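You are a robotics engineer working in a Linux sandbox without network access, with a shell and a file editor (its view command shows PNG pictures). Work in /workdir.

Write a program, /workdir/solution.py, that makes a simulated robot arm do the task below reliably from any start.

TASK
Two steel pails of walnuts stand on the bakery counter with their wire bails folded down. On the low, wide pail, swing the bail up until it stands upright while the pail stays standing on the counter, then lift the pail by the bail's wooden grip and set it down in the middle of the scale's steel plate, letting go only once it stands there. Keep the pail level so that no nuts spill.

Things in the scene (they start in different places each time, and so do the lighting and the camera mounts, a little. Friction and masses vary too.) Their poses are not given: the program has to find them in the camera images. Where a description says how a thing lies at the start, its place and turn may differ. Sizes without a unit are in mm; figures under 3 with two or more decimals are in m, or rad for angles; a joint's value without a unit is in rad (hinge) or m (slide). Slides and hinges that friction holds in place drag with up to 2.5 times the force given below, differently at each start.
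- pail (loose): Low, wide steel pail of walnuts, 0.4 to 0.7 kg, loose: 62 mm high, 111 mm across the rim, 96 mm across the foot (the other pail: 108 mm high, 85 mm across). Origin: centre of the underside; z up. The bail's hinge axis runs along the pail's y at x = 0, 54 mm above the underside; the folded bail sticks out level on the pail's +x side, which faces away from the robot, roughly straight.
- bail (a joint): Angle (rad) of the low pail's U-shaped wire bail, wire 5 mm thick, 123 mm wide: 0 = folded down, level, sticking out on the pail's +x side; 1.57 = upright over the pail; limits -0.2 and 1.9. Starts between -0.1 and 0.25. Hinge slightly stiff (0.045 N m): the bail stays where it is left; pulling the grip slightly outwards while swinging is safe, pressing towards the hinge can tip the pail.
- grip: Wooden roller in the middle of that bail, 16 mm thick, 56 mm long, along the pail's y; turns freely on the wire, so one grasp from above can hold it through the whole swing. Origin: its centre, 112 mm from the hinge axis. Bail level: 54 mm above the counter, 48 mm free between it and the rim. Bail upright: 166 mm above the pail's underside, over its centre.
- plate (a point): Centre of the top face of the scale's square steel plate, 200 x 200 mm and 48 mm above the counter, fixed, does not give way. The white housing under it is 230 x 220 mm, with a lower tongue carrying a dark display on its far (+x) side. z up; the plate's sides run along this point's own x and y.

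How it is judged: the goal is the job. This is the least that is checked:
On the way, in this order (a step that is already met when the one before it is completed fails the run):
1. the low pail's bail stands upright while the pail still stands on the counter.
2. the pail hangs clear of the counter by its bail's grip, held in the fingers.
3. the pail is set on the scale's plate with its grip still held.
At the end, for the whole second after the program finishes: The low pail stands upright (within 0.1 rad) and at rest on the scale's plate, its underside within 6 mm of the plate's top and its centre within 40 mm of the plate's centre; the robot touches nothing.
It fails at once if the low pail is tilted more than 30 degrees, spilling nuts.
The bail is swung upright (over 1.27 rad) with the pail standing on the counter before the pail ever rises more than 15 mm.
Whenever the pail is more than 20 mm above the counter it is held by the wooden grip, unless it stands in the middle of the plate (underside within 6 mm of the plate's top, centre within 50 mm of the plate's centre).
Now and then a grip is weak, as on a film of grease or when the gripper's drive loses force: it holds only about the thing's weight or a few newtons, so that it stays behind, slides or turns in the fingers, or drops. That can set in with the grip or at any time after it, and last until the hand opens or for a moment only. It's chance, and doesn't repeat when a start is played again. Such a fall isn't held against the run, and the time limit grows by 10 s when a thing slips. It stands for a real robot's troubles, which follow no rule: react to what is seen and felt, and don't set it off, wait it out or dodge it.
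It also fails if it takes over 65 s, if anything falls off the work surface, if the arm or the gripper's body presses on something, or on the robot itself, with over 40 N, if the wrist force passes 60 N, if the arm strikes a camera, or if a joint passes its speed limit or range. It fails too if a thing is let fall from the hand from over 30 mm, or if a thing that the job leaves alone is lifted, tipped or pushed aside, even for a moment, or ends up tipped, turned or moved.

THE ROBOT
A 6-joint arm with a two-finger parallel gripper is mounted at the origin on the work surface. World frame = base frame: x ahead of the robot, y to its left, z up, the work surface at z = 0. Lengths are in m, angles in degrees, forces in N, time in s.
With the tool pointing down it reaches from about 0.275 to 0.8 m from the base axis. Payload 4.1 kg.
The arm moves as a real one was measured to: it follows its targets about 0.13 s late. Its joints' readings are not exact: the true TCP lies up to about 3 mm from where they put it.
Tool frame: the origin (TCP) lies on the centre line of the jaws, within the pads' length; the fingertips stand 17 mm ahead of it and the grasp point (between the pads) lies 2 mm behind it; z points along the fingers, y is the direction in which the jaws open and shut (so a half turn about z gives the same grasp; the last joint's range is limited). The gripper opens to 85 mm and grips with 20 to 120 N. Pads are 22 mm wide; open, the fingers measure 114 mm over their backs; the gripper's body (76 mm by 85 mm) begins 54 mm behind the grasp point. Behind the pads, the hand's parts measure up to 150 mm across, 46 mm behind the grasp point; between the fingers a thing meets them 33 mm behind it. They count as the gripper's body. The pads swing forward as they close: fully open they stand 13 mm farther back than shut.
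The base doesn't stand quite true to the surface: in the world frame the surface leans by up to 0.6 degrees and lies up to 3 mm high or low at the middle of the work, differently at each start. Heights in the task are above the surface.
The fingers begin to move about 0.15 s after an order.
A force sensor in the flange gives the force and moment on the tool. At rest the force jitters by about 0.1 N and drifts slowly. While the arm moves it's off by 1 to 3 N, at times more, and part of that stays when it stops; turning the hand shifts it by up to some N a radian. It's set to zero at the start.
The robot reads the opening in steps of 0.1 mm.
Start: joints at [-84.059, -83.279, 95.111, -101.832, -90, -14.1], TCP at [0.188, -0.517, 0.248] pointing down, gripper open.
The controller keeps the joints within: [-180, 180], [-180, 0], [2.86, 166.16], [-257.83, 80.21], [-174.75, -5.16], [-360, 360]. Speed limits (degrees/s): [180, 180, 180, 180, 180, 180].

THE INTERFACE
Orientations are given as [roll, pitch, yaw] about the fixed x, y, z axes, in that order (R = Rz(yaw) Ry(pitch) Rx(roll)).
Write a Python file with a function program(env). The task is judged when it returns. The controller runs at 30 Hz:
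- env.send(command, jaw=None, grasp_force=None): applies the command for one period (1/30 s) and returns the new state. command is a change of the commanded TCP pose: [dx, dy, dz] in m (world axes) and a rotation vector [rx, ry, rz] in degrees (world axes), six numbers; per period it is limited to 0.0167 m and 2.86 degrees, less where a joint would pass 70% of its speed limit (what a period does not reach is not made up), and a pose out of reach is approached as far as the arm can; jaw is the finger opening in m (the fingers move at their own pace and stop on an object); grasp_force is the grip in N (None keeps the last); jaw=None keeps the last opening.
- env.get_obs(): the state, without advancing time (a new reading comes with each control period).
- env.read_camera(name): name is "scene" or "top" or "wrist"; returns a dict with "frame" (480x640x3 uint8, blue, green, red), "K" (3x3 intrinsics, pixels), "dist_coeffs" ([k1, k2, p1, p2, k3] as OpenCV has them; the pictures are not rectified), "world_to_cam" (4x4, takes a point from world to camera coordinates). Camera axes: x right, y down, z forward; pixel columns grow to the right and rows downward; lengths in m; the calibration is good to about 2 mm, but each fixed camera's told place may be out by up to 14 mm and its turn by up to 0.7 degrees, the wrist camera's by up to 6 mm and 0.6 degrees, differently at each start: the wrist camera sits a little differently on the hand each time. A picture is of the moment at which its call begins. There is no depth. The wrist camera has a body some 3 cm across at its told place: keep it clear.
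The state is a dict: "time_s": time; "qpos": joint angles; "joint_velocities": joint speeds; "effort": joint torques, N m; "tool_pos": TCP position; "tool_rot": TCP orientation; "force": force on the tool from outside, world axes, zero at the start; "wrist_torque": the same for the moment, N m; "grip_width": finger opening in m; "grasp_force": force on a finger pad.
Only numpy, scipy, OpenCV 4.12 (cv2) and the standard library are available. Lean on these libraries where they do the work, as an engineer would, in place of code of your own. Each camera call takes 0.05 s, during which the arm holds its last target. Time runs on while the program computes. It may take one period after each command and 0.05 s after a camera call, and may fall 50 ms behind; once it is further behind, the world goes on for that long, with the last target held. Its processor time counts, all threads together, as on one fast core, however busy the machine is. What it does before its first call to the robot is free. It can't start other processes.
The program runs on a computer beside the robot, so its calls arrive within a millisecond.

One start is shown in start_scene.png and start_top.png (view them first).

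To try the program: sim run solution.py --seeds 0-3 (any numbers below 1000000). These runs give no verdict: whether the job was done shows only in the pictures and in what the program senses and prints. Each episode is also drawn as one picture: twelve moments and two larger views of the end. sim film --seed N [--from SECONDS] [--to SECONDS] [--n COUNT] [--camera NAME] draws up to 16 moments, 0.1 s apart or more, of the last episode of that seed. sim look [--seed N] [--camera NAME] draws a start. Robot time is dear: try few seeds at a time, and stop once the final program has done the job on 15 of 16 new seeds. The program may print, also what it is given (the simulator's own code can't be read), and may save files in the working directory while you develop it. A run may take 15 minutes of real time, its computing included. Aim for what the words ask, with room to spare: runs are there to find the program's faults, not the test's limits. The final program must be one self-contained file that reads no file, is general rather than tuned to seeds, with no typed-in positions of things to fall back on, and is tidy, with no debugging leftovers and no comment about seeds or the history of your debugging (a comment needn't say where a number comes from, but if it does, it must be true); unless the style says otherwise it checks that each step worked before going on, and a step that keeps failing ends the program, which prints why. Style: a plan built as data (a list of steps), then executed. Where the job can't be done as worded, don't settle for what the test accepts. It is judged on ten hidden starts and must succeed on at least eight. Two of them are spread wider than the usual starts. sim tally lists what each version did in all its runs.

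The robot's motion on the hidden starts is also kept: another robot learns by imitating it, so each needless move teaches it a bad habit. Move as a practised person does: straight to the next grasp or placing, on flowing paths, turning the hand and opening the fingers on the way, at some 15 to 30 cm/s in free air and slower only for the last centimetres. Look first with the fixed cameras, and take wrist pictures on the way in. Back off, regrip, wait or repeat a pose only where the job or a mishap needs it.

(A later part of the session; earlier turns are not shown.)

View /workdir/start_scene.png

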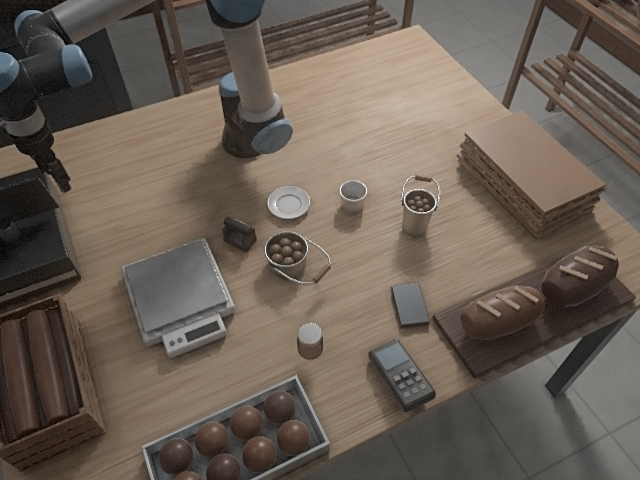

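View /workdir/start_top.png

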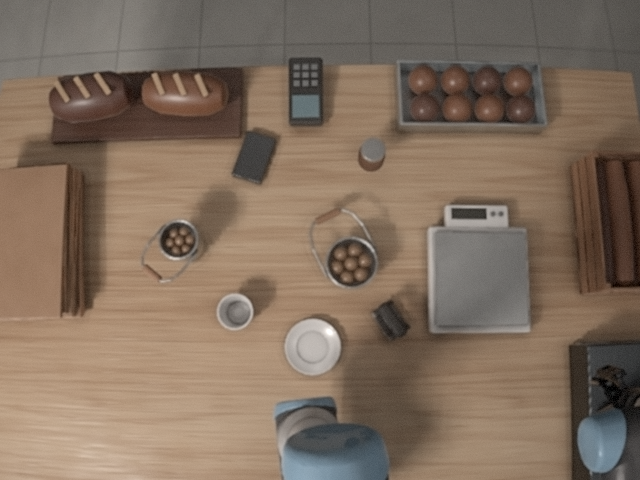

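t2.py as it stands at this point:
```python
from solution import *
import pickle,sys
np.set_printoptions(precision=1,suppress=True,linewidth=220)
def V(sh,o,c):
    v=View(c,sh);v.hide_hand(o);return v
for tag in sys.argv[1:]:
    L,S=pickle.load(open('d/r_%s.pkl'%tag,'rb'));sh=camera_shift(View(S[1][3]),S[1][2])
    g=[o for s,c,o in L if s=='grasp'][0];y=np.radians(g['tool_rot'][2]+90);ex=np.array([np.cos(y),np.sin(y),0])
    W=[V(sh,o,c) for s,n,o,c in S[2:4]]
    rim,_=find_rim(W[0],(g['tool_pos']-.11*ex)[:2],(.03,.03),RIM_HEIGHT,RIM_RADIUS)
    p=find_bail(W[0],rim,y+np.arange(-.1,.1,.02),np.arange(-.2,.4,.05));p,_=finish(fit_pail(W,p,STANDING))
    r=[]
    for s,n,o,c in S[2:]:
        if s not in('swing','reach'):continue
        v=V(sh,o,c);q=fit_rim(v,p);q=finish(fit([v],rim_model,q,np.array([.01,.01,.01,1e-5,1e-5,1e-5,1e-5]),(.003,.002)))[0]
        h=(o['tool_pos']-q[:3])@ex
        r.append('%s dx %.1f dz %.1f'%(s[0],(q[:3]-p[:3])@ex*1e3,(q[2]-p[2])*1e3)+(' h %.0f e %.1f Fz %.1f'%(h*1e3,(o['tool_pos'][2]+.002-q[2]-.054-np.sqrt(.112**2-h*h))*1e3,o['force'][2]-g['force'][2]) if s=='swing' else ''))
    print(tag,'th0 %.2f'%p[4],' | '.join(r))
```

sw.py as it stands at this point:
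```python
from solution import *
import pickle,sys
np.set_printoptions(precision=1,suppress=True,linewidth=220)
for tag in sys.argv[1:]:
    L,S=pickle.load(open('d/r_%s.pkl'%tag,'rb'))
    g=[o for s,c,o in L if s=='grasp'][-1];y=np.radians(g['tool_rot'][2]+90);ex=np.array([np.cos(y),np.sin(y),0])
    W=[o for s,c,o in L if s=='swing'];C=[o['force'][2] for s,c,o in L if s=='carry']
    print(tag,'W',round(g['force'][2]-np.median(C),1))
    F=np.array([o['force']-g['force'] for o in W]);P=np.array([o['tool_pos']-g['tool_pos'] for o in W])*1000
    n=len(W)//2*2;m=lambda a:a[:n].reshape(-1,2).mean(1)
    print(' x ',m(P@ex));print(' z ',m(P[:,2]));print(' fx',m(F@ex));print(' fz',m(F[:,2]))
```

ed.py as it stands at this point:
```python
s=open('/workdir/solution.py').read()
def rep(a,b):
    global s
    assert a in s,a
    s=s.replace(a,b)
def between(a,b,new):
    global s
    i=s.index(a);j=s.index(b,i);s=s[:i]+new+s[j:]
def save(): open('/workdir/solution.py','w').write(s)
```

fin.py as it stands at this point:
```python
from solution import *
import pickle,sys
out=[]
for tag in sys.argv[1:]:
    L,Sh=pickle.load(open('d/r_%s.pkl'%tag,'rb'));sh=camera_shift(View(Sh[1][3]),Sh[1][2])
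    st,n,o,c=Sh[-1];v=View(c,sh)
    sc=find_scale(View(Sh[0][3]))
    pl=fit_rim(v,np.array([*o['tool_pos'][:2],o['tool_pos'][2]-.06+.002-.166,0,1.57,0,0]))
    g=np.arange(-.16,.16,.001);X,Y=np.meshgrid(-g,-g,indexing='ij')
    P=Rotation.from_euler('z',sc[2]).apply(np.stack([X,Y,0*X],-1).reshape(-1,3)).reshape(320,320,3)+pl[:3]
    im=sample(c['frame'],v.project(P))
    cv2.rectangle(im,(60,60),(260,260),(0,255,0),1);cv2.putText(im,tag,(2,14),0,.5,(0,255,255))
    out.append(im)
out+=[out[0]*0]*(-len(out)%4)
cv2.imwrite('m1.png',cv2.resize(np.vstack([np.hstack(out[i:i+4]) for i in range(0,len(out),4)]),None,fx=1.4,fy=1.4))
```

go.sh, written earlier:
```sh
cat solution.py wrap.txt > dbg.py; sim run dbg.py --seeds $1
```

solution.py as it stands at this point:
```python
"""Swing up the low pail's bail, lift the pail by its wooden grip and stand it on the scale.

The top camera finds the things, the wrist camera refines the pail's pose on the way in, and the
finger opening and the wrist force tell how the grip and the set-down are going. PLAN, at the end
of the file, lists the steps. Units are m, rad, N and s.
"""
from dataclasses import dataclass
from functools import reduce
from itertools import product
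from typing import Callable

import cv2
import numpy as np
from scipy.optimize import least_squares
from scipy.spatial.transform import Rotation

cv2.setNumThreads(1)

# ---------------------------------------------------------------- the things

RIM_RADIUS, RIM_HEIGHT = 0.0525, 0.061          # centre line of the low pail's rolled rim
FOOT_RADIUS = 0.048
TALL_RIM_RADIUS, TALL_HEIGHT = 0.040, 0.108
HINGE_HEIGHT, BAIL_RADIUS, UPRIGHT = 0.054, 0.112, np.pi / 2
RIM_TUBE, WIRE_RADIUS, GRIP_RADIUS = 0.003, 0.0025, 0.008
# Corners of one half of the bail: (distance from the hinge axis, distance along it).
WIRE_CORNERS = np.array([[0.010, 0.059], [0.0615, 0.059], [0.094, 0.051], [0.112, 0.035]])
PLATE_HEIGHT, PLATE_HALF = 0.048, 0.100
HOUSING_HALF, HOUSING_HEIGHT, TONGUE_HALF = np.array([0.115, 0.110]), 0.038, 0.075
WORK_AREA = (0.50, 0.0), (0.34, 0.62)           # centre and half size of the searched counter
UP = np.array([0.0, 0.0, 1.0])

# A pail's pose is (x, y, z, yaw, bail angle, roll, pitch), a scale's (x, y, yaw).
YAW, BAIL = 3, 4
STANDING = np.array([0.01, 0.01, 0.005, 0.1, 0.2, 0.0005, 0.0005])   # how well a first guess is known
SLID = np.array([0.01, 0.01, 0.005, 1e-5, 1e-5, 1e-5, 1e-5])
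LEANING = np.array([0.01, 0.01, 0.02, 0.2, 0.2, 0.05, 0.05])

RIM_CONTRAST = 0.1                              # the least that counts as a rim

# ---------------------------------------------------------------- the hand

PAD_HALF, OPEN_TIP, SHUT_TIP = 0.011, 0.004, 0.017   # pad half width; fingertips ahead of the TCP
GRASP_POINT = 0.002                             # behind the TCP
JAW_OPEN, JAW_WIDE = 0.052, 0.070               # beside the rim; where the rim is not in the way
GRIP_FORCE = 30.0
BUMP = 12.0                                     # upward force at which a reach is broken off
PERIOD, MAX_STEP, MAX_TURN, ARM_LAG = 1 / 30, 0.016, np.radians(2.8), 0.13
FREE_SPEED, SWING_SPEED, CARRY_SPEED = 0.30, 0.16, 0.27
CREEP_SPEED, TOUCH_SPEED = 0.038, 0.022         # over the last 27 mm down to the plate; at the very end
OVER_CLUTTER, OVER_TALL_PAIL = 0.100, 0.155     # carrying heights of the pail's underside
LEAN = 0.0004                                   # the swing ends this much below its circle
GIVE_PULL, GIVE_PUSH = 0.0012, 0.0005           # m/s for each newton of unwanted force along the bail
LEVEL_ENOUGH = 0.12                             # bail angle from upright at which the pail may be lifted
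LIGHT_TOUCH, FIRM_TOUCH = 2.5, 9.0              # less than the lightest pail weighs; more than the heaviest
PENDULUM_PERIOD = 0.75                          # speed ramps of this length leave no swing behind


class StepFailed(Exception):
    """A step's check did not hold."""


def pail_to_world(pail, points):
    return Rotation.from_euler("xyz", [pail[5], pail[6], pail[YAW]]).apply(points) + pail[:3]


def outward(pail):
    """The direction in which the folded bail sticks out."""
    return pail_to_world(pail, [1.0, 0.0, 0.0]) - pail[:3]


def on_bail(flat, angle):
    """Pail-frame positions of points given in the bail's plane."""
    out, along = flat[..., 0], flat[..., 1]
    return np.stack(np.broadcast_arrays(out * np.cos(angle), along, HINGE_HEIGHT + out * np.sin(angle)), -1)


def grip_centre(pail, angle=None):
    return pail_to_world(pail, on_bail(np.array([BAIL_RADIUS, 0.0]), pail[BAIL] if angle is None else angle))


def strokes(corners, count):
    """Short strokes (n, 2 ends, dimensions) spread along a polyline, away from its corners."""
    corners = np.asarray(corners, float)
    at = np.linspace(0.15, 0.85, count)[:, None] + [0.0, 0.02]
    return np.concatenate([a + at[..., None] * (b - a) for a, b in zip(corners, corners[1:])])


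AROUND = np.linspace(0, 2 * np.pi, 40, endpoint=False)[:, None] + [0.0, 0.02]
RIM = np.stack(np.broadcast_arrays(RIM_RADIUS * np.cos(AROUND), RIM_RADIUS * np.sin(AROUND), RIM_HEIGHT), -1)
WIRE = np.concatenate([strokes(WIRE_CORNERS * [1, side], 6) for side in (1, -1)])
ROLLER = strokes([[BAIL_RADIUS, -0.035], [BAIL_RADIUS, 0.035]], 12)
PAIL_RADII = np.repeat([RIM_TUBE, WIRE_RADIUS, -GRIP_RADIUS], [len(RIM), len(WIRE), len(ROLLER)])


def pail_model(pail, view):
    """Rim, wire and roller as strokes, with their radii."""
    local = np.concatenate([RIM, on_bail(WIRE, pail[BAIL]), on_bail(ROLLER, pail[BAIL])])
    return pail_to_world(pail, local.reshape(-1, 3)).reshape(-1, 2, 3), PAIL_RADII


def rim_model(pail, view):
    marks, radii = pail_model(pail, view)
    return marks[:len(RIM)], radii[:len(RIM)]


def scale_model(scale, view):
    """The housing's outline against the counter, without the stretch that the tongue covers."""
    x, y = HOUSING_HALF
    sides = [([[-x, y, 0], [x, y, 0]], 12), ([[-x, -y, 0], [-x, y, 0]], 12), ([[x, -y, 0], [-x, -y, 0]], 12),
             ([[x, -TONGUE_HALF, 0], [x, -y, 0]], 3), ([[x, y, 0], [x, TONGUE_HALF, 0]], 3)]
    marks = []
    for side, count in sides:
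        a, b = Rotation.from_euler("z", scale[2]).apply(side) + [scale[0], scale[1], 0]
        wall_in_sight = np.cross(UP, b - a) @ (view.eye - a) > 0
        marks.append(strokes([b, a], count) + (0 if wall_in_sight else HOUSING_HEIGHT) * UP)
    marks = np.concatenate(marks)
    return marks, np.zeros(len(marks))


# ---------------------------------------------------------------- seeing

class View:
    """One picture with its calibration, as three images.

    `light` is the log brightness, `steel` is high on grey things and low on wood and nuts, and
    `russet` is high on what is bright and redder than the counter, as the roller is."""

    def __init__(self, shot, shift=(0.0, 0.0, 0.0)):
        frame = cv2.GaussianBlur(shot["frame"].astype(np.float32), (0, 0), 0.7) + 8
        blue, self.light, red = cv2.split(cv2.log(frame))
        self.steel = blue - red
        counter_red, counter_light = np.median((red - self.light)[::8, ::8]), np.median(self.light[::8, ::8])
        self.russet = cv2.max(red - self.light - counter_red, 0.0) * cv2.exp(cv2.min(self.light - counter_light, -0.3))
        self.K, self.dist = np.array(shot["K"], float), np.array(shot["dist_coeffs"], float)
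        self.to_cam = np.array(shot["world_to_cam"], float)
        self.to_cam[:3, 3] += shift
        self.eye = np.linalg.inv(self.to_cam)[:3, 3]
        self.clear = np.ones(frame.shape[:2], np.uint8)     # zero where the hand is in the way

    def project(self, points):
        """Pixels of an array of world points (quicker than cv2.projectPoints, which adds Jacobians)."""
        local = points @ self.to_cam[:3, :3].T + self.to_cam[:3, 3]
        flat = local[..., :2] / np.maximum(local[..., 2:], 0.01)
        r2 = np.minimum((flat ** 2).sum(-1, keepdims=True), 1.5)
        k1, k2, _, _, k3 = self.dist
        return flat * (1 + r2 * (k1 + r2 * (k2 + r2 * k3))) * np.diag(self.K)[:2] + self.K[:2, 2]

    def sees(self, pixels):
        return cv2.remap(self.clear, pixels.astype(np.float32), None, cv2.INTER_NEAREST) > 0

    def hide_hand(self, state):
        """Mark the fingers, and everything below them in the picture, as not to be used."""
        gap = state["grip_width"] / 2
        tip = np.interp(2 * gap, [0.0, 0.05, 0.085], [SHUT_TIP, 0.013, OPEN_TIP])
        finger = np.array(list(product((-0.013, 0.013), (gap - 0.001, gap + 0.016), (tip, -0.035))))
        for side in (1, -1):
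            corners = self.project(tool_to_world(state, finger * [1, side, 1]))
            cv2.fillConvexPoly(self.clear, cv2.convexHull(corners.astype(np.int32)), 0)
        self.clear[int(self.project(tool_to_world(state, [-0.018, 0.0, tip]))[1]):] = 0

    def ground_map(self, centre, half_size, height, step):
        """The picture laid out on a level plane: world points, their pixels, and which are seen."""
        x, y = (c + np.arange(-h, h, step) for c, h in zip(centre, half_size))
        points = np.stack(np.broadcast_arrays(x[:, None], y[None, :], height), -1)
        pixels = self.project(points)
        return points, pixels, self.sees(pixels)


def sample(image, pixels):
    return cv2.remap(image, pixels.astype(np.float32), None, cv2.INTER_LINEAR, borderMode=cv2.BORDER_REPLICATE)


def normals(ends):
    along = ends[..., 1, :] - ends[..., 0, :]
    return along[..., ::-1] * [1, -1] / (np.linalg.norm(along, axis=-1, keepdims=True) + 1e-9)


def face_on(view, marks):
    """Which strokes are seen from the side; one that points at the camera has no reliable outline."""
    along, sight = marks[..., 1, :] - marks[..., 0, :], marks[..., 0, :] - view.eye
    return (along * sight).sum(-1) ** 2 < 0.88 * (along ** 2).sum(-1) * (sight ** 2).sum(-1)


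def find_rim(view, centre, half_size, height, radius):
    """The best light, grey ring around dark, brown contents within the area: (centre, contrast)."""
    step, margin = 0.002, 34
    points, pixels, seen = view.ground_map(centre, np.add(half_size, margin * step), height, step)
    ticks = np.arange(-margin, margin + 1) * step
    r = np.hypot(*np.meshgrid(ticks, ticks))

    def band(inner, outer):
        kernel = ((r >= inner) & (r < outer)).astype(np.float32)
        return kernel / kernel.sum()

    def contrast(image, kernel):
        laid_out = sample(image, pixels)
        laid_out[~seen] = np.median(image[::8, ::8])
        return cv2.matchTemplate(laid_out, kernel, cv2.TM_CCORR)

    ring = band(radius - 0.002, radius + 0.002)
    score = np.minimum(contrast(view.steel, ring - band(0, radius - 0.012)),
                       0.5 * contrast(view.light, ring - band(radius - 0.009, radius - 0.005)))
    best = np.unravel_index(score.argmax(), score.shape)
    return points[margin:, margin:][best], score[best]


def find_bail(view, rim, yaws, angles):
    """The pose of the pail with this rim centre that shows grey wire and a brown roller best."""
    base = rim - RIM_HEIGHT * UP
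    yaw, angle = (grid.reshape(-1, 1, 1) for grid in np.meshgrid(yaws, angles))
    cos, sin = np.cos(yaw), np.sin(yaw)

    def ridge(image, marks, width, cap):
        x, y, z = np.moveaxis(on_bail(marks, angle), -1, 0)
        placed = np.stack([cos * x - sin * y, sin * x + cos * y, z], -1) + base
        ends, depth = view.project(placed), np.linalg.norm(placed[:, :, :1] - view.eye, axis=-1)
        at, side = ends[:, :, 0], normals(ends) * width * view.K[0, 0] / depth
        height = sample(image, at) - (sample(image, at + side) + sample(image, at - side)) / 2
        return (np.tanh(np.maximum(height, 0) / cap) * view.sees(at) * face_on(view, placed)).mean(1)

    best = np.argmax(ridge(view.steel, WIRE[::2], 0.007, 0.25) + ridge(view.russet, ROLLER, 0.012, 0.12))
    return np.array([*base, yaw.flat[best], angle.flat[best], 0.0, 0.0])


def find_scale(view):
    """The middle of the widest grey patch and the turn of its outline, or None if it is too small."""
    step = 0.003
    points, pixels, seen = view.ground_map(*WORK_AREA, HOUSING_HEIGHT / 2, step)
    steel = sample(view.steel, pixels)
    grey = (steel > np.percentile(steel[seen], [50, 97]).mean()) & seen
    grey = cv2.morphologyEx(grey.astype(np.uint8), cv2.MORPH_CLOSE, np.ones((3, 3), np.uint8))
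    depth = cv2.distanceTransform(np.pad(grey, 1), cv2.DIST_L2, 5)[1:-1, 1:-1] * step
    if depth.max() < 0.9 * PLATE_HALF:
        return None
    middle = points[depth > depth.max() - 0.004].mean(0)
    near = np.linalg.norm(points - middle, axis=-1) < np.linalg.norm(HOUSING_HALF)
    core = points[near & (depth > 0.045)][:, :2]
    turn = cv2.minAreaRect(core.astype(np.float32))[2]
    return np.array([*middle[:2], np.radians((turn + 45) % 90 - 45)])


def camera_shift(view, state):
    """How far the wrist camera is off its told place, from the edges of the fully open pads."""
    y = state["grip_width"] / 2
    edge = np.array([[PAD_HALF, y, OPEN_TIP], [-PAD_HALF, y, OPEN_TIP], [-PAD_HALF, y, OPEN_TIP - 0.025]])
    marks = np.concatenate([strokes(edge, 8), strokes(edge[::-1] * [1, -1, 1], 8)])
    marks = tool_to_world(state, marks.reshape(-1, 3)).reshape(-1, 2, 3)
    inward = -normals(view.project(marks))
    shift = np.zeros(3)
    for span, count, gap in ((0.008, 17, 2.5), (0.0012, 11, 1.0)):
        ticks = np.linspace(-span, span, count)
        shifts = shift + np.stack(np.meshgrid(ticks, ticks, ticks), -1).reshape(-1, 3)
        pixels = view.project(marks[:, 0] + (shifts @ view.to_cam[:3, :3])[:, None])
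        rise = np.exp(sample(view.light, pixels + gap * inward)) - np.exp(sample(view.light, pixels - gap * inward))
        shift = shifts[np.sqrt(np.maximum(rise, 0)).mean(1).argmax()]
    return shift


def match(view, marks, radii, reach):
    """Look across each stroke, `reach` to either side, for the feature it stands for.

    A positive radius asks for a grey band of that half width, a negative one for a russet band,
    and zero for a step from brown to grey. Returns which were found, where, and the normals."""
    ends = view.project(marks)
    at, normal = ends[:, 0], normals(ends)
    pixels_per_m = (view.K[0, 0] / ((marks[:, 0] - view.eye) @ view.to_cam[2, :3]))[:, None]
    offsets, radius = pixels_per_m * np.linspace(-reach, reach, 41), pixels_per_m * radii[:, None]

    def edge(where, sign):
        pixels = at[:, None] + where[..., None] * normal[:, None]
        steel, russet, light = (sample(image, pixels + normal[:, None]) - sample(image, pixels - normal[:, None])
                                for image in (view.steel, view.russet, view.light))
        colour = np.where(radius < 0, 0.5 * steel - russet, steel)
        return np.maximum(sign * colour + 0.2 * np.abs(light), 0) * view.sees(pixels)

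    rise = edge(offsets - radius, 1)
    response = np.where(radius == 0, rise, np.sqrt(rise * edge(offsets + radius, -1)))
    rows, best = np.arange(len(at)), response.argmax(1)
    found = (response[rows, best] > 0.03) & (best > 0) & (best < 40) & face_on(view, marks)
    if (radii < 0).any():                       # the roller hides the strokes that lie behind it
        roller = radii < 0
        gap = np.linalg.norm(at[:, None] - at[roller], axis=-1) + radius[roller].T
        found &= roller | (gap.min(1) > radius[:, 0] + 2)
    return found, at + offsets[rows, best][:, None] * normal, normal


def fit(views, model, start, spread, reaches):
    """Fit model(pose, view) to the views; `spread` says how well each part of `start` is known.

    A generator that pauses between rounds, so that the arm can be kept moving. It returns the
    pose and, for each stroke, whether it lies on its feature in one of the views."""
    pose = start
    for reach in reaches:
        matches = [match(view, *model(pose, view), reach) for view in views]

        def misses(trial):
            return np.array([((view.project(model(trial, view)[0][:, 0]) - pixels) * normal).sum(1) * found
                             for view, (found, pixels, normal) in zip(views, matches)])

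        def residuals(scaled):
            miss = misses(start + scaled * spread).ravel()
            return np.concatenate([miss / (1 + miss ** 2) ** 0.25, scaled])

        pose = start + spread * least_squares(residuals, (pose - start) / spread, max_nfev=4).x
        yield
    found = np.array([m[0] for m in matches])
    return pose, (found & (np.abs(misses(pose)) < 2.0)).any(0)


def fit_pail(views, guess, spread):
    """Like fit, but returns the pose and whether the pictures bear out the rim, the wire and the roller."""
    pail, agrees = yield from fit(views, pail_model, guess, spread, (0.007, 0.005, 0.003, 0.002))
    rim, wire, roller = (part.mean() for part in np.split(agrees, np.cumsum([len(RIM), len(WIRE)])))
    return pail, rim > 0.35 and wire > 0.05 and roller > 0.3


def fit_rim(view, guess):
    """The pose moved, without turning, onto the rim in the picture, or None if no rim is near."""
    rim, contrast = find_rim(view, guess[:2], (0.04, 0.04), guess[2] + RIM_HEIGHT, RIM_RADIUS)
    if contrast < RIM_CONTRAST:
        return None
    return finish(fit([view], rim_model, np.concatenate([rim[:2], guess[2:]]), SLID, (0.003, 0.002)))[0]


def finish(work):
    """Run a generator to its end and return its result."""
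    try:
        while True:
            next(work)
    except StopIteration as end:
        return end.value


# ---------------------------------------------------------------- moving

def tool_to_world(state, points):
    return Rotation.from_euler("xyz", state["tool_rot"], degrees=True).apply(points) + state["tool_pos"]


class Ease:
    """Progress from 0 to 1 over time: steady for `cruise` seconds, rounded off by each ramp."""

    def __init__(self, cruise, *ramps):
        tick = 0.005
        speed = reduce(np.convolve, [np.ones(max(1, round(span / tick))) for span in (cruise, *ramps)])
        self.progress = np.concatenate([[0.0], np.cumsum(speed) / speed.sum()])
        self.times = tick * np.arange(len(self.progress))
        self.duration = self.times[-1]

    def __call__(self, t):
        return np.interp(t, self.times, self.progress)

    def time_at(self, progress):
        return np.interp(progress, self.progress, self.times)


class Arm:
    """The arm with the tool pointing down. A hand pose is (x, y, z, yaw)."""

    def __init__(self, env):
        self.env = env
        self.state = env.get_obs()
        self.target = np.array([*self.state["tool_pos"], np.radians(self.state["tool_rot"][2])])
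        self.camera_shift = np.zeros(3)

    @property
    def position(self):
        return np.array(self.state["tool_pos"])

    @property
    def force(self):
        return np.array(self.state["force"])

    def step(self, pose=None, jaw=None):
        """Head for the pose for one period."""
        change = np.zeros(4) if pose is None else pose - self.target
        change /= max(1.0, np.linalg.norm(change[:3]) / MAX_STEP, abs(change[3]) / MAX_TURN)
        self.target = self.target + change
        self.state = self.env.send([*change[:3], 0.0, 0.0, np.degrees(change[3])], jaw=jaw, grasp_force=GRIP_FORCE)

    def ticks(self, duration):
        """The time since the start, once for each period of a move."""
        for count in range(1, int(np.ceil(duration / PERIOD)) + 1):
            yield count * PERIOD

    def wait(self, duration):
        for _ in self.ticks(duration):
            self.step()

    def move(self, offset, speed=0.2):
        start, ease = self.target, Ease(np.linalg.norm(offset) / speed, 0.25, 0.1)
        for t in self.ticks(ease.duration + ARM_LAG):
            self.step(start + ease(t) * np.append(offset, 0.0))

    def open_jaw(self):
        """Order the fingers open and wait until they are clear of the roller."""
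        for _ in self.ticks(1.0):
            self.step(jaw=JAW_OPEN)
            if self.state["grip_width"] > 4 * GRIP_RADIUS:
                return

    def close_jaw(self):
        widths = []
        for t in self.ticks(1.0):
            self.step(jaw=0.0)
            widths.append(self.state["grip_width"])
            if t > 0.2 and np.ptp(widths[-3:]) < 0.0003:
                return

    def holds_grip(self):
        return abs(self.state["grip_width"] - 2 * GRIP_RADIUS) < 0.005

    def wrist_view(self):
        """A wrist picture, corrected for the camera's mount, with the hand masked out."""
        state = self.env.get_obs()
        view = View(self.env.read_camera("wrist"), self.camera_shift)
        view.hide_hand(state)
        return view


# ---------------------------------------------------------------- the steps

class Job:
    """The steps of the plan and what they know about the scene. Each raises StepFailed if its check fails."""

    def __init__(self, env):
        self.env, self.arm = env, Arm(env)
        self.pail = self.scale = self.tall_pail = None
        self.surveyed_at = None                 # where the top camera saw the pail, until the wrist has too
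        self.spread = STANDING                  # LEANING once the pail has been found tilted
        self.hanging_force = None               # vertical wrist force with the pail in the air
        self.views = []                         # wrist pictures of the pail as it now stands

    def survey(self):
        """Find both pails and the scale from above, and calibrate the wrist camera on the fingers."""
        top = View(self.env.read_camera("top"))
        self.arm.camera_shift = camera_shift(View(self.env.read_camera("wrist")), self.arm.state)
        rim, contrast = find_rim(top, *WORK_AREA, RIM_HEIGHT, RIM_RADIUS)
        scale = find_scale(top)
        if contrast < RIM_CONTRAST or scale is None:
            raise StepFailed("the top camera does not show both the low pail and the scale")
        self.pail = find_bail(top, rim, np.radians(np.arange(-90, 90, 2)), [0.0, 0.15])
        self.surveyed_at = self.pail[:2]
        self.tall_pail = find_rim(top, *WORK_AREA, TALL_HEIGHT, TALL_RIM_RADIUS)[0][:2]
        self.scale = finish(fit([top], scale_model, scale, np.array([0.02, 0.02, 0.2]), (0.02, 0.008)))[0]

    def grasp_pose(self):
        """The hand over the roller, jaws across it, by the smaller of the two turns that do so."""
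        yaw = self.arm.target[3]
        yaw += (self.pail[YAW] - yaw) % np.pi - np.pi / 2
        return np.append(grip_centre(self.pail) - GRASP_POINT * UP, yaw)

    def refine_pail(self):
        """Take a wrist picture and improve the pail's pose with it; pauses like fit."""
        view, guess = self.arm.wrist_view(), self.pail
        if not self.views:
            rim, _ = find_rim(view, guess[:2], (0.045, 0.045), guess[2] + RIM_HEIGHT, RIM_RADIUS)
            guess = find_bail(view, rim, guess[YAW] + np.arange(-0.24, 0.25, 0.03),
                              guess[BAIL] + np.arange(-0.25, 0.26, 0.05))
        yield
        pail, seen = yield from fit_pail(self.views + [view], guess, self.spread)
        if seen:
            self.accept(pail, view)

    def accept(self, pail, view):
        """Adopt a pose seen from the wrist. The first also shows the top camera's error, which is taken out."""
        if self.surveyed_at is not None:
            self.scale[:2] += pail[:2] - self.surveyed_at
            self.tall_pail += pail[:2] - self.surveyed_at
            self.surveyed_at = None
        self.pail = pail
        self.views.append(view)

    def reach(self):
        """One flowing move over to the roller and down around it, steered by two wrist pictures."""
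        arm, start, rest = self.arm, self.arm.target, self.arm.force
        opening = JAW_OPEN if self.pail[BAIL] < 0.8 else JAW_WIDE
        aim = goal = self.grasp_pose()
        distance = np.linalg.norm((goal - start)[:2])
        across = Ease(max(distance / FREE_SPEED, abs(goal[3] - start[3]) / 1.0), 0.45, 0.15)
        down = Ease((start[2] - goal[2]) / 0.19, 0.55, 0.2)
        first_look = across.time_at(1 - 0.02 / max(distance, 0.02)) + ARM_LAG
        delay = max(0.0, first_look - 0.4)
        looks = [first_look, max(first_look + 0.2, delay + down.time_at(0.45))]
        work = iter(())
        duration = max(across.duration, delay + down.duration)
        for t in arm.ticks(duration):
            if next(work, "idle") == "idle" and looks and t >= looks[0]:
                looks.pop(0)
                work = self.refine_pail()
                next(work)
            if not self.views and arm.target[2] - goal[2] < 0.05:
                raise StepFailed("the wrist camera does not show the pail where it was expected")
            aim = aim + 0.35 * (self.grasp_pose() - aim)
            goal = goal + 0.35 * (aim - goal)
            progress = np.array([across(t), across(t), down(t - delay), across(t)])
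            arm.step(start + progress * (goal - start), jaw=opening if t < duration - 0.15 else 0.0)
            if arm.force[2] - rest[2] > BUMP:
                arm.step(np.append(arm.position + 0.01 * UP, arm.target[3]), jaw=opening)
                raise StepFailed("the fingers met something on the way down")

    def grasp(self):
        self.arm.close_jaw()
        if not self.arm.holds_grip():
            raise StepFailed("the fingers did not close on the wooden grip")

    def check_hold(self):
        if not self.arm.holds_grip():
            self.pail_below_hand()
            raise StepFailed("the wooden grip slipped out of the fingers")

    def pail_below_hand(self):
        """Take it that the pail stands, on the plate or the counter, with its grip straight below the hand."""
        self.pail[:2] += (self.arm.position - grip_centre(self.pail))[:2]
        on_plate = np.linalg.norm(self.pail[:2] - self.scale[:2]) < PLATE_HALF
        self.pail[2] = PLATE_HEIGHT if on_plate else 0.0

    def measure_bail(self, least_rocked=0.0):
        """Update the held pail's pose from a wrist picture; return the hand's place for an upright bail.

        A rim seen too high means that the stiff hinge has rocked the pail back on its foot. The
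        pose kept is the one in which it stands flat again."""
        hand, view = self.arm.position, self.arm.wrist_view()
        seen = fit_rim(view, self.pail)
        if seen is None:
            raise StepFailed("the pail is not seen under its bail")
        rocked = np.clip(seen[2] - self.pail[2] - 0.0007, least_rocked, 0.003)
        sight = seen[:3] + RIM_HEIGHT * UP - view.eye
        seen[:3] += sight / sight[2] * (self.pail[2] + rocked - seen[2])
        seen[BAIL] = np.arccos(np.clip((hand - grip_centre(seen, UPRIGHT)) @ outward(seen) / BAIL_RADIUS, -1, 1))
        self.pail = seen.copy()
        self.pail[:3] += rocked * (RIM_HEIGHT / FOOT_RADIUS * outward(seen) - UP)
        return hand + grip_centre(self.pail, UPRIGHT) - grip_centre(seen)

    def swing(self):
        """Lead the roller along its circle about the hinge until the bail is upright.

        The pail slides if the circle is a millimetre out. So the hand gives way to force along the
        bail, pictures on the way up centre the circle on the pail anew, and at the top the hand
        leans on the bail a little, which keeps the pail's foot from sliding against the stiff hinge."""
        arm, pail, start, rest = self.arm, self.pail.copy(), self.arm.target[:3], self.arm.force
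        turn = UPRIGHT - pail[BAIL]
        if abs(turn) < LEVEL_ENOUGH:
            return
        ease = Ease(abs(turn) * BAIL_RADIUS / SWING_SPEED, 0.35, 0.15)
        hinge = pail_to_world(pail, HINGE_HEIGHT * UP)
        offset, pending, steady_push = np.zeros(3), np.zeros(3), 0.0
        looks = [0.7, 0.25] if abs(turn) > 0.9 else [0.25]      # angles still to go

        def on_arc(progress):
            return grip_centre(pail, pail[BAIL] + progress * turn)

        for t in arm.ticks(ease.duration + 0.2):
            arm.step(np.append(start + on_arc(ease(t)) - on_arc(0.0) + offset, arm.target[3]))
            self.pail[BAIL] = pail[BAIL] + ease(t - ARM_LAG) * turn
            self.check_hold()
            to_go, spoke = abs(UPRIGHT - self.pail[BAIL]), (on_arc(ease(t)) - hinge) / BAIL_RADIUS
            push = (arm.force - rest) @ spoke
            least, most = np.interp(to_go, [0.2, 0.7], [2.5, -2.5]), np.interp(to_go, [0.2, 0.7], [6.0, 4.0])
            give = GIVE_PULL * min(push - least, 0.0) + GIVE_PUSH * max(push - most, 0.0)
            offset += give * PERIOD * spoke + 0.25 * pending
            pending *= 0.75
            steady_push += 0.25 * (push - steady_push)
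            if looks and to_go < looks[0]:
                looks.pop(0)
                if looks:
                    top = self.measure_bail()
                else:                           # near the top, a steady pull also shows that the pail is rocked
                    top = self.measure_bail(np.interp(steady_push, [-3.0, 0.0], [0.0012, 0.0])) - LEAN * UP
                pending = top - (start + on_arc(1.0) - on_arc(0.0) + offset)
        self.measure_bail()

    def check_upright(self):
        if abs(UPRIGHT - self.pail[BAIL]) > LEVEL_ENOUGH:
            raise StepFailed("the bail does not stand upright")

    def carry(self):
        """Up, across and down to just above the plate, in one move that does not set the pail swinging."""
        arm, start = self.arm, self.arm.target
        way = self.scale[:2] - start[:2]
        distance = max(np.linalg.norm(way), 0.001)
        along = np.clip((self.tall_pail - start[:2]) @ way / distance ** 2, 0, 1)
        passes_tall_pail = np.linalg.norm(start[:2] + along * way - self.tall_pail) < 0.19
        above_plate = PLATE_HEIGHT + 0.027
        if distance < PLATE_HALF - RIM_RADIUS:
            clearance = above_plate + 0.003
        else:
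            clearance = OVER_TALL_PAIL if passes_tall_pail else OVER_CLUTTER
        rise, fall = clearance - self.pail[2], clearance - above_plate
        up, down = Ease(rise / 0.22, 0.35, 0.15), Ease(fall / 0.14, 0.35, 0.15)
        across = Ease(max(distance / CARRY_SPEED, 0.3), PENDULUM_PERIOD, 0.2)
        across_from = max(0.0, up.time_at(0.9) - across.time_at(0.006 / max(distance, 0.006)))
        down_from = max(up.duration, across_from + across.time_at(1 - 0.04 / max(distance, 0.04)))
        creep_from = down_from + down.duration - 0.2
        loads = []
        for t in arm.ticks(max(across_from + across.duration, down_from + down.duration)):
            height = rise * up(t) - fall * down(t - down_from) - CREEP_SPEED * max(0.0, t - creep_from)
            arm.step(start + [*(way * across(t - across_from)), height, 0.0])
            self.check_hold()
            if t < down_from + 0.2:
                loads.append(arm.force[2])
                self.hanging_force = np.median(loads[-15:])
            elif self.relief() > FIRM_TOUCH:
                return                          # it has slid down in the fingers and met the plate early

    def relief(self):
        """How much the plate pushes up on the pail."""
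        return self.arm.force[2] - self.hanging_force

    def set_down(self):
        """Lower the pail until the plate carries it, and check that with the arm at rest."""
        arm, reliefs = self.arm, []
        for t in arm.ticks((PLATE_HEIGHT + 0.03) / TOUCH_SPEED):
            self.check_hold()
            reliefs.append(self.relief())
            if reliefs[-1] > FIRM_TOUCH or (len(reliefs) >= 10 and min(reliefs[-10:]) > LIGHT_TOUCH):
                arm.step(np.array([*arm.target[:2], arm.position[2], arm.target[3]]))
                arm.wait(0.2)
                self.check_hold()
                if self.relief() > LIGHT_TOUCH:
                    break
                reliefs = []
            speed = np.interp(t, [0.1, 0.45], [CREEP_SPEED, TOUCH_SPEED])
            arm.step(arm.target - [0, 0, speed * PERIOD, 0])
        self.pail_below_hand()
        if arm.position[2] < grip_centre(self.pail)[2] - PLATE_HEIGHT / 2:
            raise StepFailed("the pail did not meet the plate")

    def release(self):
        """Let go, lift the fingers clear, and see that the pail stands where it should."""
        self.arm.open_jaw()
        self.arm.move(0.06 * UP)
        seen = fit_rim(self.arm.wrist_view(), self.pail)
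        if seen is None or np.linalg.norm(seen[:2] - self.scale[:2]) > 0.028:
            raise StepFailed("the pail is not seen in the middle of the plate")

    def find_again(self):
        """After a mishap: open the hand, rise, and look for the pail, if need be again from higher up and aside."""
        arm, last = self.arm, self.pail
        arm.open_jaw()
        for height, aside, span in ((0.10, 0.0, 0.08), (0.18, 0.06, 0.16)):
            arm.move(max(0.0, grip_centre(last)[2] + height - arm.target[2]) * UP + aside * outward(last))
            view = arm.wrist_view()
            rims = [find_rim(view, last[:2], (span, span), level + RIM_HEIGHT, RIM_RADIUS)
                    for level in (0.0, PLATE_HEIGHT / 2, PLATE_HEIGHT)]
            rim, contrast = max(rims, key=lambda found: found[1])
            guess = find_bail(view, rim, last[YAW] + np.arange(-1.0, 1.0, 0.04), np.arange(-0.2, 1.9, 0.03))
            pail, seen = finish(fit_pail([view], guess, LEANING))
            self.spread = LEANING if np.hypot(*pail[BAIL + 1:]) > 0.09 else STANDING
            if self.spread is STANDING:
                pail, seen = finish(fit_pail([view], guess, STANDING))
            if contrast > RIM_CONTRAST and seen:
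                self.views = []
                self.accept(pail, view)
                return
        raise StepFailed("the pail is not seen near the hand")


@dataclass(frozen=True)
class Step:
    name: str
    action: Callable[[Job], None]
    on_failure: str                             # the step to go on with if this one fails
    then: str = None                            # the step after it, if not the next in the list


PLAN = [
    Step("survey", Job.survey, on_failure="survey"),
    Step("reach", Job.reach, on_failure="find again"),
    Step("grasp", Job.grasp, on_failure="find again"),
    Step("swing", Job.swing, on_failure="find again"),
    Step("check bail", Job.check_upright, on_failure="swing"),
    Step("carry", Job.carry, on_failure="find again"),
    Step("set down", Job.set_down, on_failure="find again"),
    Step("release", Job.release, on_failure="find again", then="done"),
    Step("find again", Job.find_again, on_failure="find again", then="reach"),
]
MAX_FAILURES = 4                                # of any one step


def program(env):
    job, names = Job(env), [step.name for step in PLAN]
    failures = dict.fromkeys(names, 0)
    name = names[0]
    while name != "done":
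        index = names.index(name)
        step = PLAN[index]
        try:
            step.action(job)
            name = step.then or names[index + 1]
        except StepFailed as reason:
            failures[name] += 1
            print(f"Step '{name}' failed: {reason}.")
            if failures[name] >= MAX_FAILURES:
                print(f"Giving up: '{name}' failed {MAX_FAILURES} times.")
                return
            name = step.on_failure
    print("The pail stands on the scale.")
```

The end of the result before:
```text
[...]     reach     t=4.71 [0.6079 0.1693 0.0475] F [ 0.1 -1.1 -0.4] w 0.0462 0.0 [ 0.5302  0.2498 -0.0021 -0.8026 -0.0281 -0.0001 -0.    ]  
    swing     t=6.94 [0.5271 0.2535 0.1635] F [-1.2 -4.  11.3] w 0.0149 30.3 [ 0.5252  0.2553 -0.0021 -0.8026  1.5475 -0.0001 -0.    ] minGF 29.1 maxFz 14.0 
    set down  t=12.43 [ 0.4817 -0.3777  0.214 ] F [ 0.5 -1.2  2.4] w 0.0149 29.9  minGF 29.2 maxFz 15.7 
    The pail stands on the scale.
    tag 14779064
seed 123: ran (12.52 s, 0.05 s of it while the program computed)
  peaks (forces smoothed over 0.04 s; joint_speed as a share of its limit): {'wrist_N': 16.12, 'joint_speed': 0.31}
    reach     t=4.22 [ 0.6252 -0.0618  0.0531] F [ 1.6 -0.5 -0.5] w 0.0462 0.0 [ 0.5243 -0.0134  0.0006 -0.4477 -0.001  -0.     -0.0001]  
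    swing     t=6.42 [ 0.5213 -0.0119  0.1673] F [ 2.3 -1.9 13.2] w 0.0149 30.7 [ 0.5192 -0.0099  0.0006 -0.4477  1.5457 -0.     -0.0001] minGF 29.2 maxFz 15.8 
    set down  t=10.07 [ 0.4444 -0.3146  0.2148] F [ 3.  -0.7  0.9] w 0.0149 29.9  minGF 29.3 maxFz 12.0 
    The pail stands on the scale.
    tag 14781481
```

```bash
cd /workdir; python3 t2.py 14742008 14759929 14765538 14766522 14766562 14779064 14781481 | sed 's/r dx[^|]*| //g'; python3 sw.py 14766522 14779064
```

```text
14742008 th0 -0.02 s dx -3.7 dz -3.1 h 74 e 5.8 Fz -2.0 | s dx -1.9 dz -0.9 h 24 e 1.4 Fz -3.3 | s dx -5.2 dz -0.2 h 6 e -0.0 Fz 11.3
14759929 th0 0.06 s dx -1.6 dz -0.6 h 69 e 1.5 Fz -1.6 | s dx -2.0 dz 0.1 h 26 e 0.5 Fz 0.4 | s dx -1.6 dz -1.2 h -0 e 1.4 Fz 6.8
14765538 th0 0.14 s dx -3.8 dz 0.4 h 72 e 2.2 Fz -2.1 | s dx -2.8 dz 0.2 h 21 e 0.8 Fz -5.5 | s dx -1.7 dz -1.5 h 1 e 1.7 Fz 12.9
14766522 th0 -0.00 s dx -7.1 dz 2.9 h 76 e 2.6 Fz 1.5 | s dx -9.6 dz 2.6 h 28 e 1.3 Fz -0.2 | s dx -8.2 dz 1.2 h 2 e 2.1 Fz 12.7
14766562 th0 0.07 s dx -6.5 dz -2.0 h 73 e 6.8 Fz -0.9 | s dx -6.9 dz -0.5 h 27 e 3.5 Fz -5.8 | s dx -6.1 dz -1.0 h 1 e 3.5 Fz 12.0
14779064 th0 -0.03 s dx -5.2 dz 0.0 h 72 e 3.6 Fz -0.8 | s dx -6.2 dz 0.9 h 27 e 1.5 Fz -2.6 | s dx -7.4 dz 0.4 h 3 e 1.4 Fz 11.0
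14781481 th0 -0.00 s dx -6.2 dz -2.8 h 75 e 7.7 Fz -0.2 | s dx -5.7 dz 2.3 h 23 e 0.7 Fz -1.5 | s dx -6.3 dz 0.1 h 3 e 2.6 Fz 13.6
14766522 W 6.7
 x  [  -0.    -0.    -0.1   -0.1   -0.3   -0.7   -1.6   -3.4   -6.    -9.8  -14.4  -20.   -26.4  -33.6  -41.5  -54.6  -61.4  -70.8  -81.1  -91.1 -103.9 -108.3 -112.3 -115.2 -116.7 -117.6 -118. ]
 z  [  0.    0.1   0.5   2.    5.2  10.2  17.1  25.7  35.2  44.9  54.3  63.4  71.8  79.7  86.8  96.3 100.1 104.6 108.8 111.9 114.6 115.  115.2 115.2 115.3 115.4 115.4]
 fx [-0.2  0.6  0.7  1.2  1.4  1.8  2.4  2.1  2.9  2.9  3.6  3.3  2.7  2.8  3.6  1.8  2.8  2.7  2.5  3.4  0.7  2.3  2.4  2.1  2.1  2.6  2. ]
 fz [-0.2 -1.2 -1.9 -2.4 -3.  -2.4 -2.9 -2.2 -2.1 -1.5 -0.5 -1.  -0.6  0.4  1.1 -0.6 -0.5 -0.3  0.3 -0.9 -0.7  4.3 11.3 13.8 15.  14.7 12.8]
14779064 W 5.6
 x  [  -0.    -0.    -0.    -0.    -0.1   -0.4   -1.1   -2.6   -5.1   -8.5  -13.   -18.3  -24.5  -31.4  -39.1  -50.3  -59.7  -68.   -78.4  -88.9 -102.7 -107.5 -111.6 -114.4 -115.8 -116.4 -116.7]
 z  [ -0.    0.    0.4   1.9   5.1  10.1  17.1  25.6  35.2  45.   54.5  63.7  72.3  80.3  87.6  96.  102.  105.9 110.2 113.6 116.6 117.  116.7 116.7 116.7 116.7 116.7]
 fx [0.5 1.  0.8 1.  1.3 1.1 1.4 1.5 2.1 2.2 1.5 1.7 1.7 1.6 2.1 0.3 1.9 1.6 1.7 0.4 0.7 2.  0.7 2.1 1.5 1.8 2.1]
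 fz [-0.2 -1.5 -1.7 -2.3 -2.8 -2.2 -2.4 -3.3 -1.6 -2.  -1.3 -3.  -3.4 -2.  -1.2 -1.6 -2.4 -1.5 -2.7 -2.4 -3.7 -2.5  0.8  9.8 12.6 13.  11.6]
```

```bash
cd /workdir; python3 - <<'E'
from ed import *
between("        offset, pending, steady_push =","        def on_arc",'''        from_folded = abs(turn) > 0.9
        looks = [0.7, 0.25] if from_folded else [0.25]          # angles still to go
        offset, steady_push = np.zeros(3), 0.0                  # the circle's shift; the force along the bail
        pending = from_folded * OUTWARD_PULL * (outward(pail) + UP)     # shift still to be eased in

''')
rep("LEAN = 0.0004                                   # the swing ends this much below its circle","OUTWARD_PULL, LEAN = 0.0012, 0.0003             # the swing starts this far outside its circle, ends this far inside")
rep("# the swing starts this far outside its circle, ends this far inside","# the swing starts outside its circle and ends inside it")
rep("[0.0012, 0.0])) - LEAN","[0.001, 0.0])) - LEAN")
save()
E
sh go.sh 200-207 "" > o1.txt; grep -E "seed.*ran|stopped|swing|reach|fail|peaks|stands|set down|rror" o1.txt; python3 fin.py $(grep tag o1.txt | awk '{print $2}')
```

View /workdir/m1.png

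```text
seed 200: ran (15.91 s, 0.11 s of it while the program computed)
  peaks (forces smoothed over 0.04 s; joint_speed as a share of its limit): {'wrist_N': 14.02, 'joint_speed': 0.3}
    reach     t=5.41 [0.5211 0.4172 0.0736] F [-0.2 -0.6 -0.4] w 0.0462 0.0 [ 0.4126  0.4055 -0.004   0.1074  0.2246 -0.0001 -0.0001]  
    swing     t=7.44 [0.4164 0.4065 0.16  ] F [ 0.9 -0.1 12.6] w 0.0149 30.5 [ 0.416   0.4053 -0.004   0.1074  1.5566 -0.0001 -0.0001] minGF 29.2 maxFz 14.7 
    set down  t=13.46 [ 0.4157 -0.3431  0.2092] F [0.3 0.9 2.2] w 0.0149 30.1  minGF 29.3 maxFz 13.8 
    The pail stands on the scale.
seed 201: ran (14.97 s, 0.07 s of it while the program computed)
  peaks (forces smoothed over 0.04 s; joint_speed as a share of its limit): {'wrist_N': 12.82, 'joint_speed': 0.27}
    reach     t=4.94 [0.6288 0.2179 0.0413] F [ 1.5  1.  -0.1] w 0.0506 0.0 [ 0.5175  0.2237 -0.0018 -0.0512 -0.0873  0.0001 -0.    ]  
    swing     t=7.24 [0.5187 0.2235 0.1628] F [ 2.6 -0.9  8.6] w 0.0149 30.1 [ 0.5181  0.2249 -0.0018 -0.0512  1.5645  0.0001 -0.    ] minGF 29.2 maxFz 8.9 
    set down  t=12.53 [ 0.4993 -0.297   0.2078] F [2.  1.3 3. ] w 0.0149 30.0  minGF 29.3 maxFz 15.8 
    The pail stands on the scale.
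seed 202: ran (15.23 s, 0.1 s of it while the program computed)
  peaks (forces smoothed over 0.04 s; joint_speed as a share of its limit): {'wrist_N': 12.39, 'joint_speed': 0.33}
    reach     t=4.90 [0.4698 0.3057 0.0558] F [ 0.6  0.8 -0.8] w 0.0462 0.0 [ 0.358   0.3079 -0.0017 -0.0193  0.0433  0.     -0.0001]  
    swing     t=7.07 [0.3561 0.3082 0.1645] F [ 0.5 -0.1  5.8] w 0.0149 29.8 [ 0.3555  0.3087 -0.0017 -0.0193  1.565   0.     -0.0001] minGF 29.2 maxFz 5.9 
    set down  t=12.78 [ 0.5577 -0.3154  0.2111] F [1.6 1.4 2.1] w 0.0149 29.9  minGF 29.3 maxFz 14.5 
    The pail stands on the scale.
seed 203: ran (15.46 s, 0.09 s of it while the program computed)
  peaks (forces smoothed over 0.04 s; joint_speed as a share of its limit): {'wrist_N': 14.42, 'joint_speed': 0.28}
    reach     t=5.36 [0.5407 0.3997 0.0723] F [-0.7 -0.   0. ] w 0.0462 0.0 [ 0.4344  0.3721 -0.0022  0.2538  0.197  -0.     -0.0001]  
    swing     t=7.42 [0.4377 0.3732 0.1612] F [0.8 0.5 9.3] w 0.0149 30.3 [ 0.438   0.3723 -0.0022  0.2538  1.5607 -0.     -0.0001] minGF 29.2 maxFz 10.4 
    set down  t=13.01 [ 0.4419 -0.3073  0.2127] F [-0.7  0.9  3.2] w 0.0149 30.0  minGF 29.3 maxFz 17.5 
    The pail stands on the scale.
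seed 204: ran (14.41 s, 0.07 s of it while the program computed)
  peaks (forces smoothed over 0.04 s; joint_speed as a share of its limit): {'wrist_N': 8.91, 'joint_speed': 0.36}
    reach     t=4.67 [0.6542 0.16   0.0528] F [0.5 0.3 0.5] w 0.0506 0.0 [ 0.576   0.2401  0.0014 -0.7966 -0.0149  0.      0.    ]  
    swing     t=6.91 [0.5763 0.2402 0.1668] F [-0.3 -2.   7.4] w 0.0149 29.9 [ 0.5769  0.2412  0.0014 -0.7966  1.5686  0.      0.    ] minGF 29.2 maxFz 8.0 
    set down  t=11.96 [ 0.5585 -0.2762  0.2128] F [ 1.3 -0.3  1.5] w 0.0149 30.0  minGF 29.3 maxFz 10.0 
    The pail stands on the scale.
seed 205: ran (15.08 s, 0.05 s of it while the program computed)
  peaks (forces smoothed over 0.04 s; joint_speed as a share of its limit): {'wrist_N': 10.61, 'joint_speed': 0.32}
    reach     t=4.88 [0.6596 0.2223 0.0707] F [-0.3 -0.8  1.7] w 0.0506 0.0 [ 0.567   0.2827  0.0007 -0.5778  0.1546  0.     -0.0001]  
    swing     t=7.02 [0.5686 0.2819 0.1651] F [-1.1 -3.4  9.6] w 0.0149 30.3 [ 0.5676  0.2827  0.0007 -0.5778  1.5594  0.     -0.0001] minGF 29.2 maxFz 11.2 
    set down  t=12.63 [ 0.4855 -0.3866  0.212 ] F [ 1.  -0.1  1.4] w 0.0149 30.0  minGF 29.3 maxFz 12.2 
    The pail stands on the scale.
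seed 206: ran (14.95 s, 0.08 s of it while the program computed)
  peaks (forces smoothed over 0.04 s; joint_speed as a share of its limit): {'wrist_N': 9.74, 'joint_speed': 0.31}
    reach     t=5.05 [0.6506 0.2494 0.0434] F [0.3 0.3 0.5] w 0.0462 0.0 [ 0.5482  0.2941 -0.0035 -0.411  -0.052  -0.     -0.    ]  
    swing     t=7.28 [0.5479 0.2945 0.1605] F [ 2.2 -0.2  7.7] w 0.0149 30.1 [ 0.5374  0.2992 -0.0035 -0.411   1.4535 -0.     -0.    ] minGF 29.2 maxFz 7.7 
    set down  t=12.50 [ 0.5603 -0.2393  0.2094] F [1.4 0.3 2.2] w 0.0149 29.9  minGF 29.3 maxFz 12.3 
    The pail stands on the scale.
seed 207: ran (14.98 s, 0.08 s of it while the program computed)
  peaks (forces smoothed over 0.04 s; joint_speed as a share of its limit): {'wrist_N': 8.84, 'joint_speed': 0.28}
    reach     t=4.88 [0.5104 0.2994 0.0658] F [-0.5 -0.3 -1.4] w 0.0506 0.0 [0.4023 0.2726 0.0017 0.2429 0.0998 0.     0.    ]  
    swing     t=7.05 [0.4027 0.2725 0.1674] F [ 0.9 -1.4  6.4] w 0.0149 30.0 [0.4019 0.2734 0.0017 0.2429 1.5654 0.     0.    ] minGF 29.2 maxFz 6.9 
    set down  t=12.53 [ 0.4623 -0.3903  0.2157] F [-0.4  0.7  0.7] w 0.0149 30.0  minGF 29.3 maxFz 9.4 
    The pail stands on the scale.
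```

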